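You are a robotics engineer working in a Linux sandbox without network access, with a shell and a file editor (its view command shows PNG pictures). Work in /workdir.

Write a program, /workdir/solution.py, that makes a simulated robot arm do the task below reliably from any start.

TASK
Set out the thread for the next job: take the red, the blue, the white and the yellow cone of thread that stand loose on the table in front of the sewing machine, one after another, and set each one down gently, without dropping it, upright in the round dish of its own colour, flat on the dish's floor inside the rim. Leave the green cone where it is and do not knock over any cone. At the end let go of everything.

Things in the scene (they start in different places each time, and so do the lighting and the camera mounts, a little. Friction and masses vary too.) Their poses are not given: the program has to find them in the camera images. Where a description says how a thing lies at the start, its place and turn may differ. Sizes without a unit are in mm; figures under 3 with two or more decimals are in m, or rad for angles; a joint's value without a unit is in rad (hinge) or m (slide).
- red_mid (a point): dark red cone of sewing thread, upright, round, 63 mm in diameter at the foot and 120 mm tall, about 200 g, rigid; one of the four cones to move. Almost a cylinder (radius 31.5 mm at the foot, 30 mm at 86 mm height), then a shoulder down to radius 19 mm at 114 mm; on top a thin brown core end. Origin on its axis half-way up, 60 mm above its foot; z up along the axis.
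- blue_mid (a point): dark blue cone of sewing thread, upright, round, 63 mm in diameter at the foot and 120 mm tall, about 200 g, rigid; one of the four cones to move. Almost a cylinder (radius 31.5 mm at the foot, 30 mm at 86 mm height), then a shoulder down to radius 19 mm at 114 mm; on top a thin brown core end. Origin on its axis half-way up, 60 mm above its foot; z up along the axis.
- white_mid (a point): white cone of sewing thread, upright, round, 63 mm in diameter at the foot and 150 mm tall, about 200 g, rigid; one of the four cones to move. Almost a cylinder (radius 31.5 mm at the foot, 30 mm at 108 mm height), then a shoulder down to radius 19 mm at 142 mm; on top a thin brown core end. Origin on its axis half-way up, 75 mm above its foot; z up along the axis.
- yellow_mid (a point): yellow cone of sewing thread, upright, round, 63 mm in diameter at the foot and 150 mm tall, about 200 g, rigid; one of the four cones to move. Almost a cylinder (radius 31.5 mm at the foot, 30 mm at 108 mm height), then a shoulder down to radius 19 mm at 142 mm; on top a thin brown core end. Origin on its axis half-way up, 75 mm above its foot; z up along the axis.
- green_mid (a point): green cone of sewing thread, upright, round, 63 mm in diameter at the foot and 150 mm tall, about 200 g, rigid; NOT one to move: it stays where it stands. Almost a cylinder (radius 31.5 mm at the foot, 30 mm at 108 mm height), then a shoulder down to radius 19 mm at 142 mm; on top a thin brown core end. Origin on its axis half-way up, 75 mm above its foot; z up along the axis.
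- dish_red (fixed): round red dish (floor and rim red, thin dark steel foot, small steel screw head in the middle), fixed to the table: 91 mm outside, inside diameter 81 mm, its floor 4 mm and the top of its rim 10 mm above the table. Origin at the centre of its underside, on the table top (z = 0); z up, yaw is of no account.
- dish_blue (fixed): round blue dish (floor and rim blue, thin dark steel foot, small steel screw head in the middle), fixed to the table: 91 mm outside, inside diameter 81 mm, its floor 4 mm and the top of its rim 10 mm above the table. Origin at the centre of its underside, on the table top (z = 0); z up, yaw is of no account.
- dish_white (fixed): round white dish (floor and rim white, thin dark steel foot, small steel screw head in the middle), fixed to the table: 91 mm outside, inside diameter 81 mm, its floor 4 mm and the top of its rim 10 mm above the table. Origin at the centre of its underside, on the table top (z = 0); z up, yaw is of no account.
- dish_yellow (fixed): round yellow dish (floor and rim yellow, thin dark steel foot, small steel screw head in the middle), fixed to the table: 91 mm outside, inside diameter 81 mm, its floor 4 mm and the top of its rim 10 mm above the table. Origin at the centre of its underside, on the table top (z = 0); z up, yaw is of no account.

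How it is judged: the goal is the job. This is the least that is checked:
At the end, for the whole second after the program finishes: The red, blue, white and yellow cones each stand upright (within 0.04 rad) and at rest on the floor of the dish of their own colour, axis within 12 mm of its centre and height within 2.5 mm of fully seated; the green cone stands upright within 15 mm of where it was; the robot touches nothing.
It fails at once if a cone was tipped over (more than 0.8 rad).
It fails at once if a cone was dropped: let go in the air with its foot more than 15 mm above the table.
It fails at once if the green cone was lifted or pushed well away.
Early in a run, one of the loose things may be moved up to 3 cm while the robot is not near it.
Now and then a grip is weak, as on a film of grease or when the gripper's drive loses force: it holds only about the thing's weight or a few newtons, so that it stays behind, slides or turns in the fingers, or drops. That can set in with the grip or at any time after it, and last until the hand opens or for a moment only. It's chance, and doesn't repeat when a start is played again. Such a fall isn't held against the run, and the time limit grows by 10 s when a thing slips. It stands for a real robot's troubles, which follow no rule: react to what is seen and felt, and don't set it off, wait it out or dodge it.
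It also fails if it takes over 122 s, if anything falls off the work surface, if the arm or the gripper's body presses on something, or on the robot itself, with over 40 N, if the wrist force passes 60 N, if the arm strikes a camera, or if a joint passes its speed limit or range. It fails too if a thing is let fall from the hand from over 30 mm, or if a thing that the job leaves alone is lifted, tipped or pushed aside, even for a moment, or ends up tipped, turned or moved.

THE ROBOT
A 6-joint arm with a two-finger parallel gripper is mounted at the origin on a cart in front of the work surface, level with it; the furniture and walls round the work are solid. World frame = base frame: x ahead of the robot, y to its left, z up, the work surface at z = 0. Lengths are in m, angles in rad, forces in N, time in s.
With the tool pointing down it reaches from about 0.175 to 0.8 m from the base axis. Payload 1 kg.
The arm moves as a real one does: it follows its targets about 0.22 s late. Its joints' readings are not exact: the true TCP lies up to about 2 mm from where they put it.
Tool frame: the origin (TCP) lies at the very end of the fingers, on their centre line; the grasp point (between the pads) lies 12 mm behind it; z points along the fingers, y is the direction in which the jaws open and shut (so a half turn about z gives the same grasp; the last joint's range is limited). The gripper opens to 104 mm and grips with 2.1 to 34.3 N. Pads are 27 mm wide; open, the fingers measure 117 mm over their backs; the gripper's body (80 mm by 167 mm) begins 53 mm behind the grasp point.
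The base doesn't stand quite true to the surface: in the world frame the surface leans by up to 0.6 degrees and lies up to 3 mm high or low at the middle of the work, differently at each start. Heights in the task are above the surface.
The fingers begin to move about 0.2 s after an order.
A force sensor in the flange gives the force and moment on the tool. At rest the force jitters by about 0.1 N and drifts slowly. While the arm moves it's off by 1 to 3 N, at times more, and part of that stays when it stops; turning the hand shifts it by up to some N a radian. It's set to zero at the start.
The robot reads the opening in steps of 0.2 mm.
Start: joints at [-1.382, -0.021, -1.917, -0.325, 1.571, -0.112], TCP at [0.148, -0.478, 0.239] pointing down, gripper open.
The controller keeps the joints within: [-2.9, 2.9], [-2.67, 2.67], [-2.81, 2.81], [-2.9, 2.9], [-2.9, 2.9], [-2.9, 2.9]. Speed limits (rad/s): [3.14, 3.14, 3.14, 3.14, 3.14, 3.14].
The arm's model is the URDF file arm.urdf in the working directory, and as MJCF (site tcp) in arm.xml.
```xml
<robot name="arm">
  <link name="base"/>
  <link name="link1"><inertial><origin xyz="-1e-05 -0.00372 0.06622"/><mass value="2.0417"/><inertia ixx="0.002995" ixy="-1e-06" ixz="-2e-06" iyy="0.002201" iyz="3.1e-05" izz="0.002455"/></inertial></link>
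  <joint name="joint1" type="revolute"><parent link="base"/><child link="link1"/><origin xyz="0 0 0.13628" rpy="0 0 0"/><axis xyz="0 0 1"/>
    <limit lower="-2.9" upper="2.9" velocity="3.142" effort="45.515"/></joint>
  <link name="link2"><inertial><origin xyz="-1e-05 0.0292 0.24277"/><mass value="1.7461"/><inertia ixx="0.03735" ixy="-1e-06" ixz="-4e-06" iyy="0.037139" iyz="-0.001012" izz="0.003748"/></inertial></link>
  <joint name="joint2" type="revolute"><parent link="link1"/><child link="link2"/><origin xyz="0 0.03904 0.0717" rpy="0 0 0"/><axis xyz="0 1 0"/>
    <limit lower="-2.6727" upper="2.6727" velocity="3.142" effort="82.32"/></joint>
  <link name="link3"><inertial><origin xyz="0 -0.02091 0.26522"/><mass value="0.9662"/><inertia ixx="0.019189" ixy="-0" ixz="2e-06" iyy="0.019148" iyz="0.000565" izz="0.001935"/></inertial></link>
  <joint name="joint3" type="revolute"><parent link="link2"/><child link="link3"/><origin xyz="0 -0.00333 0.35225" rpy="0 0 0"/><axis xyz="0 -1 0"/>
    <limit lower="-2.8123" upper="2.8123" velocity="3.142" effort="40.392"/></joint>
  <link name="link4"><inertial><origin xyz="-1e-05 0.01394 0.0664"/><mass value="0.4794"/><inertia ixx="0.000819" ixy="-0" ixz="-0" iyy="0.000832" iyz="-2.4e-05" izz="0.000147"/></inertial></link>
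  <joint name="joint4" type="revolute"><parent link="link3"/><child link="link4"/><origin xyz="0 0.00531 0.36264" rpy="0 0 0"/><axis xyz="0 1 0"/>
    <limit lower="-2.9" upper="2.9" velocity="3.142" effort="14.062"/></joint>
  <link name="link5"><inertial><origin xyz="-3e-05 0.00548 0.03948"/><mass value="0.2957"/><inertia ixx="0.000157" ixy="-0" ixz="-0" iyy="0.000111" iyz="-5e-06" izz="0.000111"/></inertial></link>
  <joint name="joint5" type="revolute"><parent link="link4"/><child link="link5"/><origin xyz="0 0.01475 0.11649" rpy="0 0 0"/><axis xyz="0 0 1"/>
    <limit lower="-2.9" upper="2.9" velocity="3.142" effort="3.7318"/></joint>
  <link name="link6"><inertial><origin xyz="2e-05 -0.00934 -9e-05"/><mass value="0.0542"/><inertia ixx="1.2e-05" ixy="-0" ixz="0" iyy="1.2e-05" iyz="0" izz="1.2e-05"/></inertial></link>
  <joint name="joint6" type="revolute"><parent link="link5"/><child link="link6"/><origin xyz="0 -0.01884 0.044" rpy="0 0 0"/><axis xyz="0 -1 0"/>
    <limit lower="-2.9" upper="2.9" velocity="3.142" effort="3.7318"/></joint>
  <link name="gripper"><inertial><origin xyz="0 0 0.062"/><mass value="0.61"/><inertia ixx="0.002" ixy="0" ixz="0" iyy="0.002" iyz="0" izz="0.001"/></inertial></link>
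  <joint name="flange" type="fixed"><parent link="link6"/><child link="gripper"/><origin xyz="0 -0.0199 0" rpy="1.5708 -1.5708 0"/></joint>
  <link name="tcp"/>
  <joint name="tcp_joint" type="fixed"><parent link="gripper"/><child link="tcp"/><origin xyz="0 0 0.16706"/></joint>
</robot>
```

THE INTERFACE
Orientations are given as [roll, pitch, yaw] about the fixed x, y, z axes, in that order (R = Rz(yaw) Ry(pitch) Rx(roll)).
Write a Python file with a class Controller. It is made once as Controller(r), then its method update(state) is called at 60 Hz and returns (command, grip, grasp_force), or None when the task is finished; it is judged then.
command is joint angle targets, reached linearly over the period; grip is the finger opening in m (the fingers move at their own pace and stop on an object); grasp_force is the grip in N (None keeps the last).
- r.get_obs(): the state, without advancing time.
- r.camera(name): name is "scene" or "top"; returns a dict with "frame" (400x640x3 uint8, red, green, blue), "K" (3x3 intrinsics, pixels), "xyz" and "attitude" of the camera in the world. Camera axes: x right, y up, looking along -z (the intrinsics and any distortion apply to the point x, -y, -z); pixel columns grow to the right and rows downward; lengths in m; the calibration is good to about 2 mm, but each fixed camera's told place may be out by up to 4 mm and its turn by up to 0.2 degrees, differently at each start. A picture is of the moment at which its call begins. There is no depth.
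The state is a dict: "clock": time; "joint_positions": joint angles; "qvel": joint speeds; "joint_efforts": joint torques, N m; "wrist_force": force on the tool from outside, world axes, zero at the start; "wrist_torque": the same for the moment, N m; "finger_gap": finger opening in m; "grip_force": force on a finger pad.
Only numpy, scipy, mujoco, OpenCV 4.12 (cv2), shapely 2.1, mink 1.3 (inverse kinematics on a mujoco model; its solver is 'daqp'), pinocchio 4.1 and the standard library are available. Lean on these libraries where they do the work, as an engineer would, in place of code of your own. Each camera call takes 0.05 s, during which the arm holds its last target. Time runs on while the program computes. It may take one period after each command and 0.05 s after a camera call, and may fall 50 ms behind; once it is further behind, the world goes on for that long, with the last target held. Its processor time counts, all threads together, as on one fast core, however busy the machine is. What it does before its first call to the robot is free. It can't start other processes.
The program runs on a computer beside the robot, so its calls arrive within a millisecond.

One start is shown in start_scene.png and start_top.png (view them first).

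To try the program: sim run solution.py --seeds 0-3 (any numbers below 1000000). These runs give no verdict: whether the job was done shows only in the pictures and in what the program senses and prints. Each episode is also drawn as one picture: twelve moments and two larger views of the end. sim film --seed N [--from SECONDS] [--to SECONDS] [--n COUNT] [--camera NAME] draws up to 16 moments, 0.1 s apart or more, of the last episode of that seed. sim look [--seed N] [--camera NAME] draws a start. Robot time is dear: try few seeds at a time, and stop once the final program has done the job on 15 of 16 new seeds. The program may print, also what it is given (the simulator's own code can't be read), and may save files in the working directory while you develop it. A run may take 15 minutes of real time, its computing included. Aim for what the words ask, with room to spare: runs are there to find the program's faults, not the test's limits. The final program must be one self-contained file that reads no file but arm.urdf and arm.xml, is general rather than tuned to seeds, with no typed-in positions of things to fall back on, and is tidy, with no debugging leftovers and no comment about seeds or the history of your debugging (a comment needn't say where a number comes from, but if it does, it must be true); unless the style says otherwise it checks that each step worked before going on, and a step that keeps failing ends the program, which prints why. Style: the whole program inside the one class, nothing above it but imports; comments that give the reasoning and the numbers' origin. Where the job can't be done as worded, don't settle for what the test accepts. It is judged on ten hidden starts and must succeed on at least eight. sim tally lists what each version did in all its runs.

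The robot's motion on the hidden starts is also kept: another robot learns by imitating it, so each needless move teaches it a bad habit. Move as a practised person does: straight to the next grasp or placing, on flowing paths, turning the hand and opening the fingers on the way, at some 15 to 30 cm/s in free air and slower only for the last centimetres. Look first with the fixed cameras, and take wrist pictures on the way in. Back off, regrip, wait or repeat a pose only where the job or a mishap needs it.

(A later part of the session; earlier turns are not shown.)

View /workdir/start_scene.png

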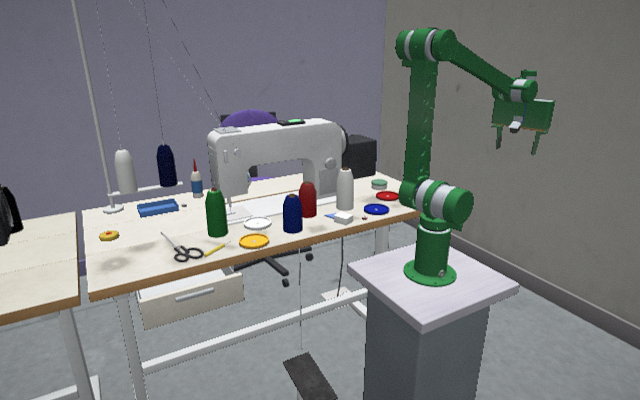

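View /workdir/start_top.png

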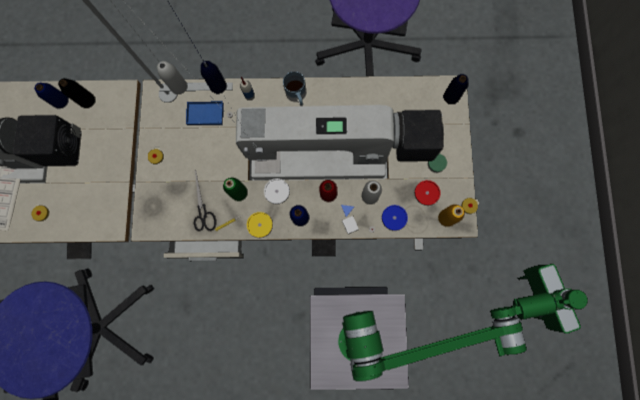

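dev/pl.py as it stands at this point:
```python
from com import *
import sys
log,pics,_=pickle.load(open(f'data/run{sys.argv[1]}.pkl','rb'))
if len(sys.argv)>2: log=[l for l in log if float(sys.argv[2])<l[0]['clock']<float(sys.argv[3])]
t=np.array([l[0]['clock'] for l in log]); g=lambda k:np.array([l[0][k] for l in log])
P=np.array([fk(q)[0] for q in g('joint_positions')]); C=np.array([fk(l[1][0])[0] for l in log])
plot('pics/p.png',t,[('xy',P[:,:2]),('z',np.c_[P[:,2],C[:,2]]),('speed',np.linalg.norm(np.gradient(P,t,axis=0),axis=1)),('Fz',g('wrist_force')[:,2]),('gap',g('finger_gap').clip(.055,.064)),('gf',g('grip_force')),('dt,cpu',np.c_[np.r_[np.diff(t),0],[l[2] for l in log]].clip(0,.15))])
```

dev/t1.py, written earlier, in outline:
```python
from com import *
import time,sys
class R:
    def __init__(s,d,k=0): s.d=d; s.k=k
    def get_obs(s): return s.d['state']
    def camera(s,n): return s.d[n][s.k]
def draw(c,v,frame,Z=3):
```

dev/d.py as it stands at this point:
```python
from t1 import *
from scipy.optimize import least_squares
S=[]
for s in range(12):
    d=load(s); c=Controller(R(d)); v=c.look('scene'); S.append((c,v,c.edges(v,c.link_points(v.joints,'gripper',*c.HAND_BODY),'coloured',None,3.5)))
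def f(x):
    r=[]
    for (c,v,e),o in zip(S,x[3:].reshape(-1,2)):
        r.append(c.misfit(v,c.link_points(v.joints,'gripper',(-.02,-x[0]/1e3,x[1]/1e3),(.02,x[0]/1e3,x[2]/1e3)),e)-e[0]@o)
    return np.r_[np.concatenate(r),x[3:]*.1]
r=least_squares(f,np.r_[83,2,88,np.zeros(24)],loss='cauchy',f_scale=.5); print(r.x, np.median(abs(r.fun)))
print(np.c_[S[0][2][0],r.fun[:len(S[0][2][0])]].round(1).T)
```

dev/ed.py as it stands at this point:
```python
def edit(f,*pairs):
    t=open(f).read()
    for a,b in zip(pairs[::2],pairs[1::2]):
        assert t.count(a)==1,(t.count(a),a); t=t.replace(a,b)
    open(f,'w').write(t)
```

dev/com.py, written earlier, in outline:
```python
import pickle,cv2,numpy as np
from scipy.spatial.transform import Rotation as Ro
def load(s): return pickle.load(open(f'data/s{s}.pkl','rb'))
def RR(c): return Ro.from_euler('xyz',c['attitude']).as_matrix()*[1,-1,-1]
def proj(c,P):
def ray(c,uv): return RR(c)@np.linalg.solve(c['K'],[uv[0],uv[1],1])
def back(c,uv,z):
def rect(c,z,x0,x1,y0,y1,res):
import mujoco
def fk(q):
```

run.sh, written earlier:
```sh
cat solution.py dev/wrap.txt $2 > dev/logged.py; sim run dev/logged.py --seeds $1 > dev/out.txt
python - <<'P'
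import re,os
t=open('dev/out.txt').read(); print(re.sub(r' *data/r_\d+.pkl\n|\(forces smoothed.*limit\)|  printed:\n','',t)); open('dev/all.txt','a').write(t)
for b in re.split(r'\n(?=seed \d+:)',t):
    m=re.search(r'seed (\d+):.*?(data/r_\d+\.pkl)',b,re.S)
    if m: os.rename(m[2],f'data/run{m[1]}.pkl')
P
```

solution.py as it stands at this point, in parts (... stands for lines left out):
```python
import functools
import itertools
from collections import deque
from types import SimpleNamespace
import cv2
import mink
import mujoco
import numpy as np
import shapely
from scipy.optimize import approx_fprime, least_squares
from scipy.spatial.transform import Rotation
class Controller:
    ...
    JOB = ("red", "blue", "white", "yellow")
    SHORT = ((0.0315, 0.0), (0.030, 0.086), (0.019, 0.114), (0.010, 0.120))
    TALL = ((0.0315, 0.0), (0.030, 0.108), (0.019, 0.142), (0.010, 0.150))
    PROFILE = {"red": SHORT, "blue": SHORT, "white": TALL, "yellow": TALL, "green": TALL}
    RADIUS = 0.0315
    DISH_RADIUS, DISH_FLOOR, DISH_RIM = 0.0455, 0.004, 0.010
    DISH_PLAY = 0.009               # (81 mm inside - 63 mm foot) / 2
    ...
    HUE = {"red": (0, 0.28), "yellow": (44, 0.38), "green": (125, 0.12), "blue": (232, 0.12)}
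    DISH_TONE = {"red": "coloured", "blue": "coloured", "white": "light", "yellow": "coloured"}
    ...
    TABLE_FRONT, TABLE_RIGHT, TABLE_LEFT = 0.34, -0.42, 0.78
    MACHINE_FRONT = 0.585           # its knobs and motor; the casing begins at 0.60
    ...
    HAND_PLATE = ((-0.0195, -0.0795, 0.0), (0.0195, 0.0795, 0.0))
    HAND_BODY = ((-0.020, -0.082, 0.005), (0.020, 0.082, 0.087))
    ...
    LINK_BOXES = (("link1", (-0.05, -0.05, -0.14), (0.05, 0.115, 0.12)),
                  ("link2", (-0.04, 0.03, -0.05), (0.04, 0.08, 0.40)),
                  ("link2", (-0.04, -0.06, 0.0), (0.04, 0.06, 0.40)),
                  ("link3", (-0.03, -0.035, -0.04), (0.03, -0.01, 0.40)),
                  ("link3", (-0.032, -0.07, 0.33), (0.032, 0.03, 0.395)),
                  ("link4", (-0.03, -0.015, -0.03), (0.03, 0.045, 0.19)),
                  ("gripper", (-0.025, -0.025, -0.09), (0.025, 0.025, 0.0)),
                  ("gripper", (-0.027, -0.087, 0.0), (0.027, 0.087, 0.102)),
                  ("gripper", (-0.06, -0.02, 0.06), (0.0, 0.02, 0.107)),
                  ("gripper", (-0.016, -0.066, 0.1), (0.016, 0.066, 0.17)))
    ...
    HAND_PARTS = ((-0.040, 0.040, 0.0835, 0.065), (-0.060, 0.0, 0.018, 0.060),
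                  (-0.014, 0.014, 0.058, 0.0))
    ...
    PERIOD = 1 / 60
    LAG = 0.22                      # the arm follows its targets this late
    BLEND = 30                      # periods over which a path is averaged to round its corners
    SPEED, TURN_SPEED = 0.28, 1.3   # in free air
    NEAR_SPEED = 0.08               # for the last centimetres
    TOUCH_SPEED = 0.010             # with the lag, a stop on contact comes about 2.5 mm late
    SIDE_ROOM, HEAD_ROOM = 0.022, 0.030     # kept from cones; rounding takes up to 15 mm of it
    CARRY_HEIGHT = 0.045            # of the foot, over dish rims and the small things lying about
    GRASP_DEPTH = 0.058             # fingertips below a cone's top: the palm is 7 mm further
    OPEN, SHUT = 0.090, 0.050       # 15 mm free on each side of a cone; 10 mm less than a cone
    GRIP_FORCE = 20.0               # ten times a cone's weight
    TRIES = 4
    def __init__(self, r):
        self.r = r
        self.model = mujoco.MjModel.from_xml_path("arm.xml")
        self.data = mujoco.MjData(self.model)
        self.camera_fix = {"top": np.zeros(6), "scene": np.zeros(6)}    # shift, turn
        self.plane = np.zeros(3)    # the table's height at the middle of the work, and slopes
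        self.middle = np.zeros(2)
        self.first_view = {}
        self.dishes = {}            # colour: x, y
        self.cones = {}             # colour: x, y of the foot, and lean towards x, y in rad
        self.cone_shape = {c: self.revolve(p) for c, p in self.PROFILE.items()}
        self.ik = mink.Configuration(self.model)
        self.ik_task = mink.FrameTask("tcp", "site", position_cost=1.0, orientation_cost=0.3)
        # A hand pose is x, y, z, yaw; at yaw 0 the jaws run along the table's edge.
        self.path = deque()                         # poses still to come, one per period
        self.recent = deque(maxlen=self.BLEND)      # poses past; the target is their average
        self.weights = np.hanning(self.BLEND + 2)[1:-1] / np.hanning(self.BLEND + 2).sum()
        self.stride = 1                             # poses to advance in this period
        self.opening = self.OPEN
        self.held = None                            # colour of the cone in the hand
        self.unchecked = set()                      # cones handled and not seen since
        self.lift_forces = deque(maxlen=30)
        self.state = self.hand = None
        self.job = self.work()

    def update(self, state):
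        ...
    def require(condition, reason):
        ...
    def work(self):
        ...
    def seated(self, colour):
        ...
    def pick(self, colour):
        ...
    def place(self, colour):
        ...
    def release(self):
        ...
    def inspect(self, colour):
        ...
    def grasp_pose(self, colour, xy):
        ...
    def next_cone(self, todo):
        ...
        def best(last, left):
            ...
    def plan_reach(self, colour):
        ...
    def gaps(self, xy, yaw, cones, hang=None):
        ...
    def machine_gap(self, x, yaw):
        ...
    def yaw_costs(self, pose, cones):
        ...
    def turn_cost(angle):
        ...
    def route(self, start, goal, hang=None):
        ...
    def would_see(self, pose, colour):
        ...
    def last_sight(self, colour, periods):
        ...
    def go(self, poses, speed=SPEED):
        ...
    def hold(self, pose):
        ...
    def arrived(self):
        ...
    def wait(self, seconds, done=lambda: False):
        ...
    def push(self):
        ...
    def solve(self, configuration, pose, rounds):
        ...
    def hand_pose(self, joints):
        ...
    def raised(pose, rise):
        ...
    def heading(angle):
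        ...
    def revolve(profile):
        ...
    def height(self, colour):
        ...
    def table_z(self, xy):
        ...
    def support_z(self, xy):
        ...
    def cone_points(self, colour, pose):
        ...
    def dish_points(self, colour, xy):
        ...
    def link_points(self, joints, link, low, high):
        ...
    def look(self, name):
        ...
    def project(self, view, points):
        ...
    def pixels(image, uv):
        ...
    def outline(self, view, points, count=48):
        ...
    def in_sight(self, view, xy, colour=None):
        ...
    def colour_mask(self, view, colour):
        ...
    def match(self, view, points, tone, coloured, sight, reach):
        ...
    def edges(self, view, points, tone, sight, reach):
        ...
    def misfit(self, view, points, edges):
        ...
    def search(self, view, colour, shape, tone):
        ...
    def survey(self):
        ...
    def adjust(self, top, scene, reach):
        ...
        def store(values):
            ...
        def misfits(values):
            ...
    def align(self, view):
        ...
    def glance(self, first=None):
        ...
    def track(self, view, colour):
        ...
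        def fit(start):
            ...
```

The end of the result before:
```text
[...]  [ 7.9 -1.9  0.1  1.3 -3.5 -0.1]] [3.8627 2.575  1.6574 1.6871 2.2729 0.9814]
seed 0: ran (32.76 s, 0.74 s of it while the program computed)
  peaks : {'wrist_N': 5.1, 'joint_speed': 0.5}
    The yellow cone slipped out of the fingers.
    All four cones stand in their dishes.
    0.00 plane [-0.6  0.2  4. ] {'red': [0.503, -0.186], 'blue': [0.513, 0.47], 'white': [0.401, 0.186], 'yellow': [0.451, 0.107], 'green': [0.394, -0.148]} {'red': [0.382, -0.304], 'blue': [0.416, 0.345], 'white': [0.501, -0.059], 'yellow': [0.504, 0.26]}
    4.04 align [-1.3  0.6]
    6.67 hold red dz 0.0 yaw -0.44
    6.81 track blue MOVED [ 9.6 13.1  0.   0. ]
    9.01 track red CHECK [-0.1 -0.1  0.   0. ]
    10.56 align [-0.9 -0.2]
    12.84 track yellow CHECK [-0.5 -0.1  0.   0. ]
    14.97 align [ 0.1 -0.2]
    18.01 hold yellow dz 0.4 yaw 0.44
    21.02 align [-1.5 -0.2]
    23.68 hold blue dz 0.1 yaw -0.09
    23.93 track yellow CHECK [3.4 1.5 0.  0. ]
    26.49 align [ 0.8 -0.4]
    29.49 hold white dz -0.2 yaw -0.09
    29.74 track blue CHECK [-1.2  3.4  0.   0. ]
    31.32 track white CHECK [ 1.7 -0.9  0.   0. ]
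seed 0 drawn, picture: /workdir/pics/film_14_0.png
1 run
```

```bash
cd /workdir; python dev/pl.py 0 0 20
```

View /workdir/pics/p.png

View /workdir/pics/film_14_0.png

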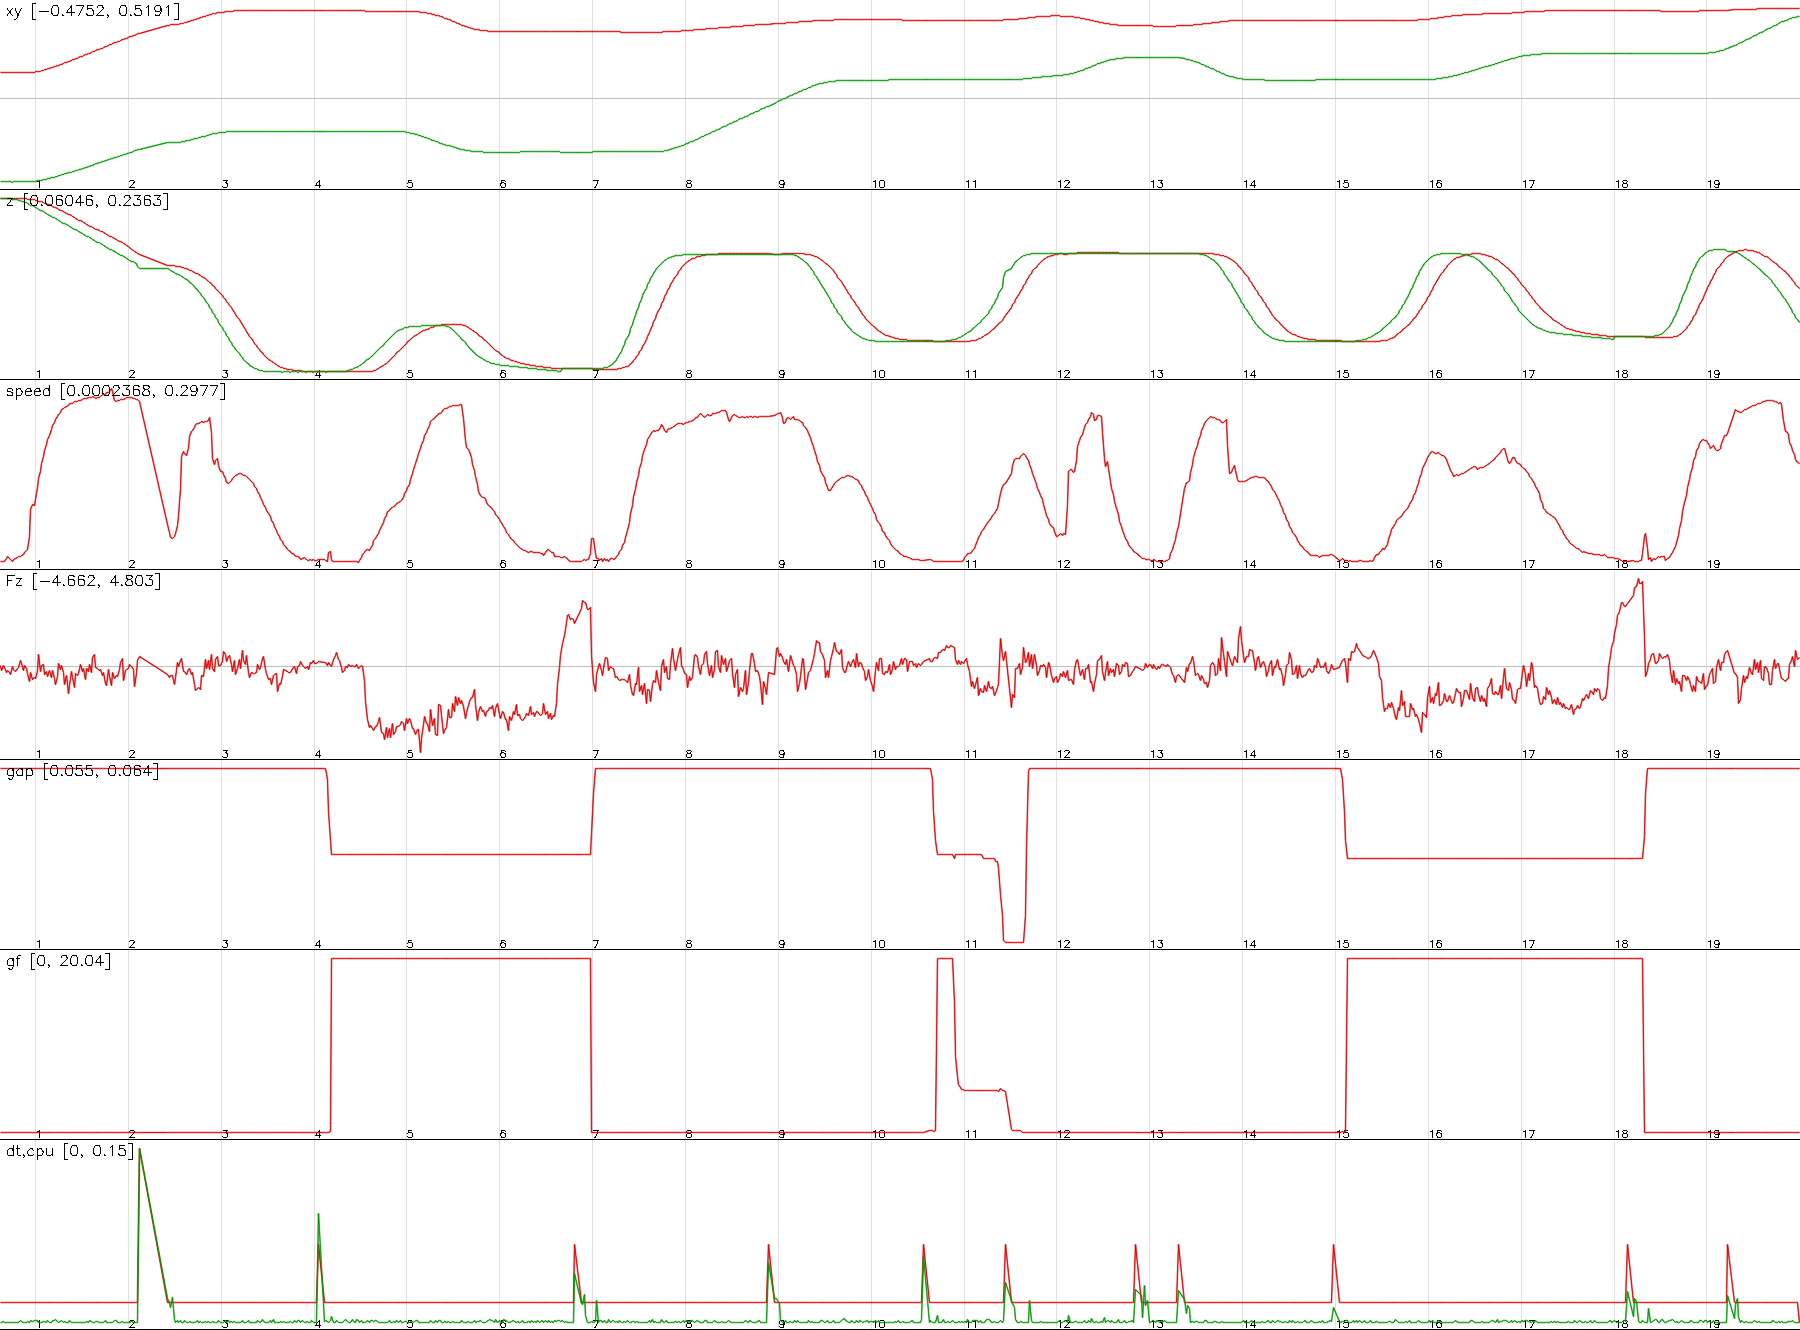

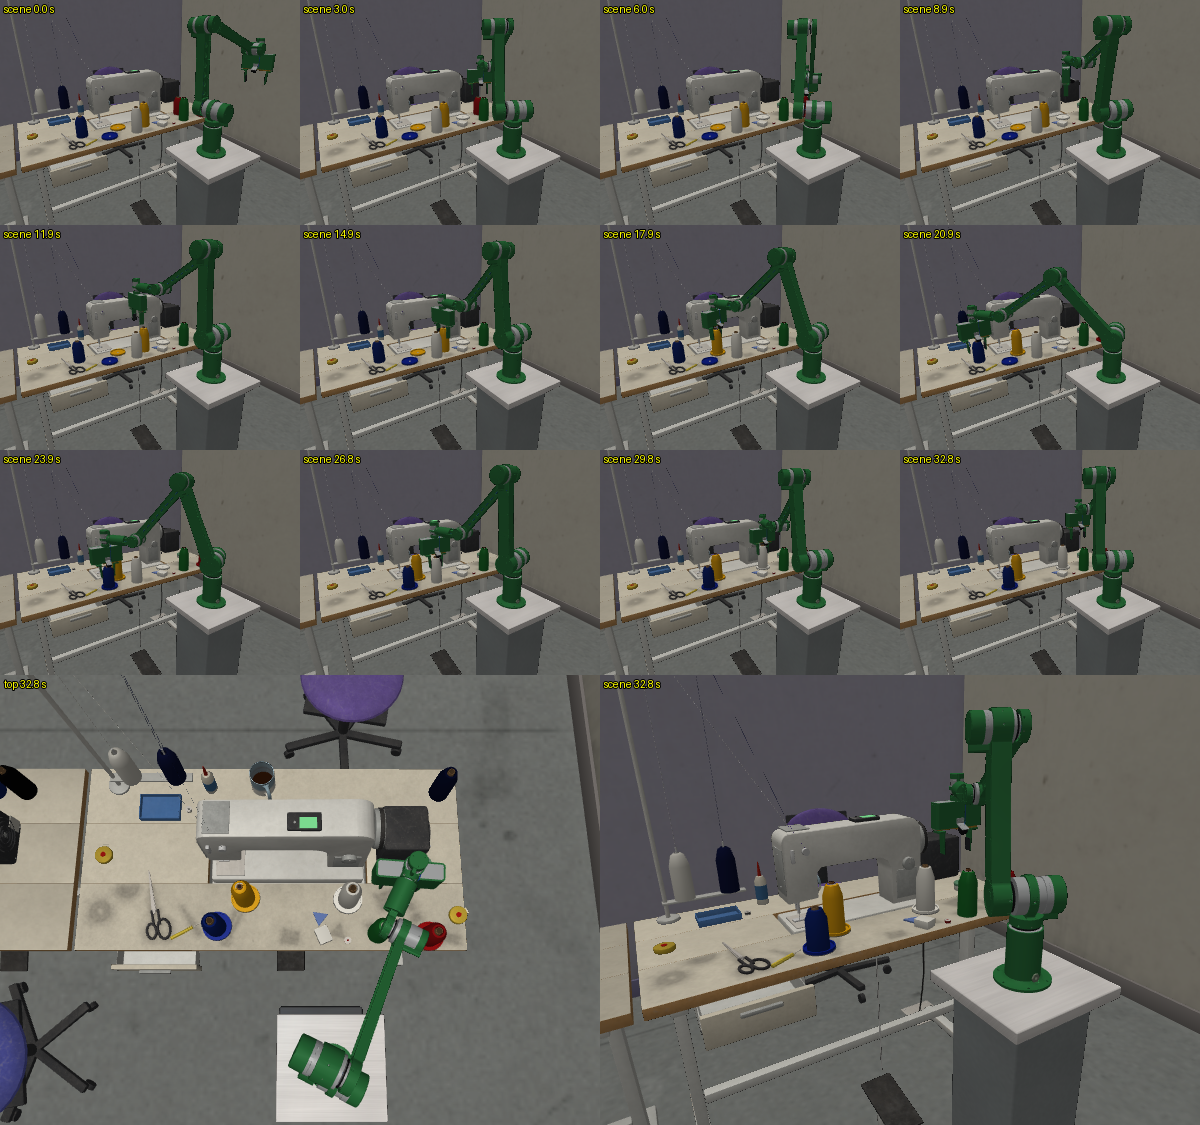

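```bash
cd /workdir; cat > dev/d.py <<'E'
from t1 import *
import cProfile,pstats
c=Controller(R(load(0))); c.survey()
p=cProfile.Profile(); p.enable(); v=c.look('top'); c.track(v,'red'); p.disable(); pstats.Stats(p).sort_stats('cumtime').print_stats(8)
for k in c.cones: t=time.process_time(); c.track(v,k); print(time.process_time()-t)
print(cv2.getNumThreads())
E
python dev/d.py | cut -c1-150
```

```bash
cd /workdir; python - <<'E'
import sys; sys.path.insert(0,'dev')
from ed import edit
edit('solution.py','        self.r = r\n','        self.r = r\n        cv2.setNumThreads(1)        # all threads count against the control period\n')
E
bash dev/run.sh 1-4
```

```text
         6959 function calls (6900 primitive calls) in 0.059 seconds

   Ordered by: cumulative time
   List reduced from 250 to 8 due to restriction <8>

   ncalls  tottime  percall  cumtime  percall filename:lineno(function)
        1    0.001    0.001    0.035    0.035 /workdir/solution.py:432(link_points)
        2    0.025    0.012    0.025    0.012 {split}
        1    0.000    0.000    0.024    0.024 /workdir/solution.py:647(track)
        2    0.000    0.000    0.018    0.009 /workdir/solution.py:658(fit)


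0.08097362900000027
0.12457942099999997
0.06332428600000028
0.01758927900000007
0.016199309999999745
4
```

```text
seed 1: ran (30.47 s, 0.47 s of it while the program computed)
  peaks : {'wrist_N': 5.29, 'joint_speed': 0.4}
    All four cones stand in their dishes.
    0.00 plane [-1.1 -1.1  1.7] {'red': [0.437, -0.165], 'blue': [0.489, 0.094], 'white': [0.48, -0.051], 'yellow': [0.403, 0.315], 'green': [0.493, 0.25]} {'red': [0.543, -0.192], 'blue': [0.508, 0.446], 'white': [0.405, 0.172], 'yellow': [0.393, -0.301]}
    3.67 align [-1.2 -0.4]
    6.72 hold red dz -0.4 yaw 0.0
    10.03 align [0.9 0.3]
    13.93 hold blue dz -0.7 yaw 0.0
    14.17 track red CHECK [ 0.3 -1.7  0.   0. ]
    16.75 align [-0.5 -0.4]
    21.03 hold yellow dz 1.6 yaw -0.09
    21.28 track blue CHECK [-0.1  2.1  0.   0. ]
    24.20 align [0.4 0.5]
    27.05 hold white dz 0.1 yaw 0.09
    27.30 track yellow CHECK [ 1.1 -2.9  0.   0. ]
    29.03 track white CHECK [-0.1  1.2  0.   0. ]
seed 2: ran (37.53 s, 0.53 s of it while the program computed)
  peaks : {'wrist_N': 5.16, 'joint_speed': 0.44}
    The yellow cone slipped out of the fingers.
    The white cone slipped out of the fingers.
    All four cones stand in their dishes.
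    0.00 plane [-1.8  3.2  5.3] {'red': [0.515, -0.105], 'blue': [0.416, -0.288], 'white': [0.494, 0.085], 'yellow': [0.421, -0.116], 'green': [0.534, 0.423]} {'red': [0.504, -0.218], 'blue': [0.386, 0.331], 'white': [0.501, 0.258], 'yellow': [0.405, 0.17]}
    2.13 track white MOVED [10.2 27.3  0.   0. ]
    3.77 align [-1.6 -0.3]
    6.17 track yellow CHECK [-9.  16.4  0.   0. ]
    8.32 align [ 0.2 -0.4]
    11.20 hold yellow dz 0.6 yaw -0.52
    13.80 align [-0.4 -0.7]
    14.77 track yellow CHECK [1.7 2.5 0.  0. ]
    16.23 track white CHECK [ -3.  -13.2   0.    0. ]
    18.53 align [0.1 0.4]
    21.10 hold white dz 0.4 yaw 0.09
    23.08 track white CHECK [1.9 2.5 0.  0. ]
    24.65 align [0.3 0.3]
    27.07 hold red dz -0.0 yaw 0.09
    29.70 align [0.7 0.6]
    34.18 hold blue dz 1.1 yaw 0.17
    34.43 track red CHECK [ 0.1 -0.8  0.   0. ]
    36.02 track blue CHECK [1.5 3.2 0.  0. ]
seed 3: ran (27.51 s, 0.39 s of it while the program computed)
  peaks : {'wrist_N': 4.94, 'joint_speed': 0.26}
    All four cones stand in their dishes.
    0.00 plane [-3.  -0.1  1.9] {'red': [0.4, -0.135], 'blue': [0.487, 0.095], 'white': [0.391, 0.157], 'yellow': [0.479, 0.202], 'green': [0.41, -0.317]} {'red': [0.473, -0.23], 'blue': [0.502, 0.4], 'white': [0.394, 0.32], 'yellow': [0.507, -0.057]}
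    3.58 align [ 0.4 -1.2]
    5.99 hold red dz 0.9 yaw -1.75
    8.12 track red CHECK [ 2.9 -0.2  0.   0. ]
    9.68 align [-0.2 -0.5]
    12.22 hold white dz 0.4 yaw 0.0
    14.94 align [0.5 0.1]
    18.36 hold yellow dz 0.2 yaw -0.35
    18.59 track white CHECK [0.9 2.2 0.  0. ]
    21.18 align [-0.2 -0.3]
    24.26 hold blue dz 0.8 yaw -0.09
    24.49 track yellow CHECK [2.7 1.  0.  0. ]
    26.07 track blue CHECK [0.2 1.5 0.  0. ]
seed 4: ran (27.87 s, 0.55 s of it while the program computed)
  peaks : {'wrist_N': 4.58, 'joint_speed': 0.22}
    All four cones stand in their dishes.
    0.00 plane [-1.1  2.  -4.6] {'red': [0.471, 0.211], 'blue': [0.5, -0.234], 'white': [0.396, 0.162], 'yellow': [0.498, -0.057], 'green': [0.53, 0.422]} {'red': [0.4, 0.327], 'blue': [0.501, 0.089], 'white': [0.431, -0.143], 'yellow': [0.4, -0.309]}
    4.06 align [-1.4  0.4]
    7.04 hold yellow dz 0.2 yaw -0.52
    7.17 track red MOVED [-8.7 16.2  0.   0. ]
    9.76 align [0.9 0.3]
    12.79 hold blue dz 1.0 yaw 0.0
    13.03 track yellow CHECK [-0.4 -1.8  0.   0. ]
    15.47 align [-1.5 -0.5]
    18.62 hold white dz -0.6 yaw 0.09
    18.86 track blue CHECK [ 1.5 -0.5  0.   0. ]
    20.62 track white CHECK [ 1.  -2.1  0.   0. ]
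    22.19 align [0.2 0.5]
    24.54 hold red dz 0.9 yaw 0.09
    26.36 track red CHECK [0.8 2.3 0.  0. ]
seed 1 drawn, picture: /workdir/pics/film_18_1.png
seed 2 drawn, picture: /workdir/pics/film_18_2.png
seed 3 drawn, picture: /workdir/pics/film_18_3.png
seed 4 drawn, picture: /workdir/pics/film_18_4.png
4 run
```

```bash
cd /workdir; python dev/pl.py 2 3 17; cat > dev/tr.py <<'E'
from com import *
import sys
log,pics,_=pickle.load(open(f'data/run{sys.argv[1]}.pkl','rb'))
for l in [l for l in log if float(sys.argv[2])<l[0]['clock']<float(sys.argv[3])][::int(sys.argv[4])]:
    s=l[0]; print('%.2f'%s['clock'],(fk(s['joint_positions'])[0]*1e3).round(1),(fk(l[1][0])[0]*1e3).round(0),'gap %.1f gf %.1f fz %.1f'%(s['finger_gap']*1e3,s['grip_force'],s['wrist_force'][2]))
E
python dev/tr.py 2 3.7 5 3;  python dev/tr.py 2 13.8 15.1 3; sim film --seed 2 --from 4.1 --to 5.6 --n 12 --camera scene
```

View /workdir/pics/p.png

```text
3.72 [ 420.8 -115.2   89.2] [ 421. -116.   89.] gap 77.7 gf 0.0 fz 0.5
3.77 [ 420.7 -115.3   89.1] [ 421. -116.   89.] gap 72.9 gf 0.0 fz 0.7
3.87 [ 420.4 -116.1   88.9] [ 421. -116.   89.] gap 63.4 gf 0.0 fz 0.8
3.92 [ 420.3 -116.6   88.9] [ 421. -116.   89.] gap 59.7 gf 20.0 fz 0.9
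3.97 [ 420.3 -116.8   89. ] [ 421. -116.   89.] gap 59.7 gf 20.0 fz 1.0
4.02 [ 420.3 -116.7   88.9] [ 421. -116.   89.] gap 59.7 gf 20.0 fz 0.2
4.07 [ 420.4 -116.3   88.9] [ 421. -116.   90.] gap 59.7 gf 16.6 fz 0.6
4.12 [ 420.5 -116.2   88.9] [ 421. -116.   91.] gap 59.9 gf 11.4 fz 1.1
4.17 [ 420.5 -116.2   88.9] [ 421. -116.   93.] gap 59.9 gf 10.9 fz 0.7
4.22 [ 420.4 -116.2   88.9] [ 421. -116.   96.] gap 59.9 gf 10.8 fz 1.1
4.27 [ 419.7 -115.9   88.9] [ 421. -116.   99.] gap 59.9 gf 10.8 fz -0.4
4.32 [ 419.1 -115.4   89.4] [ 421. -116.  102.] gap 59.9 gf 10.8 fz -0.8
4.37 [ 418.8 -115.    90.8] [ 421. -116.  107.] gap 59.5 gf 10.8 fz -0.6
4.42 [ 419.1 -114.8   93.4] [ 420. -115.  111.] gap 59.1 gf 10.8 fz -1.2
4.47 [ 419.4 -114.8   96.5] [ 420. -114.  116.] gap 59.1 gf 10.8 fz -1.4
4.52 [ 419.5 -115.1  100.2] [ 419. -112.  121.] gap 59.0 gf 10.8 fz -0.2
4.57 [ 419.7 -115.2  104.4] [ 417. -107.  126.] gap 58.0 gf 10.7 fz 1.2
4.62 [ 421.4 -116.2  111.3] [411. -91. 132.] gap 53.6 gf 7.7 fz 5.5
4.72 [ 418.6 -112.7  119.9] [408. -82. 134.] gap 50.4 gf 0.1 fz 0.4
4.77 [ 417.4 -108.7  124.5] [405. -72. 135.] gap 50.2 gf 0.2 fz -0.1
4.82 [ 415.5 -102.7  128.1] [403. -65. 135.] gap 53.4 gf 0.1 fz 0.0
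4.87 [413.1 -95.7 130.9] [401. -60. 135.] gap 63.8 gf 0.1 fz -0.1
4.92 [410.7 -88.1 133. ] [401. -57. 135.] gap 76.6 gf 0.2 fz -0.5
4.97 [408.4 -80.7 134.3] [400. -56. 135.] gap 85.4 gf 0.2 fz -0.1
13.87 [502.6 113.1  90.5] [503. 112.  90.] gap 66.6 gf 0.0 fz -0.2
13.92 [502.7 112.2  90.4] [503. 112.  90.] gap 61.8 gf 0.0 fz -0.2
13.97 [502.8 111.7  90.4] [503. 112.  90.] gap 59.0 gf 20.0 fz 0.4
14.02 [502.9 111.6  90.4] [503. 112.  90.] gap 59.0 gf 20.0 fz 0.0
14.07 [502.9 111.7  90.4] [503. 112.  91.] gap 59.0 gf 20.0 fz -0.1
14.12 [502.8 111.9  90.4] [503. 112.  91.] gap 59.0 gf 20.0 fz -0.1
14.17 [502.8 112.   90.4] [503. 112.  93.] gap 59.1 gf 7.1 fz 0.4
14.22 [502.8 112.   90.4] [503. 112.  95.] gap 59.1 gf 4.8 fz -0.1
14.27 [502.5 112.   90.3] [503. 112.  98.] gap 59.1 gf 4.6 fz 0.1
14.32 [501.9 112.   90.3] [503. 112. 101.] gap 59.1 gf 4.5 fz -0.2
14.37 [501.3 112.   91.1] [503. 112. 105.] gap 59.1 gf 4.5 fz -0.6
14.42 [500.9 112.   92.9] [503. 112. 109.] gap 59.1 gf 4.5 fz -1.1
14.47 [501.1 112.   95.6] [503. 113. 114.] gap 59.0 gf 4.5 fz -1.0
14.52 [501.5 112.   99.1] [503. 114. 119.] gap 59.0 gf 4.5 fz -1.3
14.57 [501.8 112.  103. ] [503. 117. 124.] gap 58.6 gf 4.5 fz -0.2
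14.62 [502.4 111.9 107.5] [502. 123. 129.] gap 56.9 gf 4.7 fz 1.5
14.67 [503.8 111.7 113.2] [502. 142. 135.] gap 53.0 gf 3.9 fz 2.5
14.77 [503.3 117.1 121.4] [502. 152. 136.] gap 50.4 gf 0.2 fz -0.0
14.82 [503.2 122.7 125.2] [502. 162. 137.] gap 50.2 gf 0.1 fz -0.4
14.87 [503.  130.2 128.5] [501. 170. 137.] gap 53.4 gf 0.1 fz -0.2
14.92 [502.8 138.5 131.2] [501. 175. 137.] gap 63.6 gf 0.1 fz 0.0
14.97 [502.6 147.2 133.9] [501. 178. 137.] gap 76.6 gf 0.1 fz 0.9
15.02 [502.4 155.7 135.8] [501. 179. 138.] gap 85.4 gf 0.1 fz 0.2
15.07 [501.8 163.7 136.9] [501. 179. 140.] gap 88.3 gf 0.2 fz 0.9
picture: /workdir/pics/part_0_2.png
```

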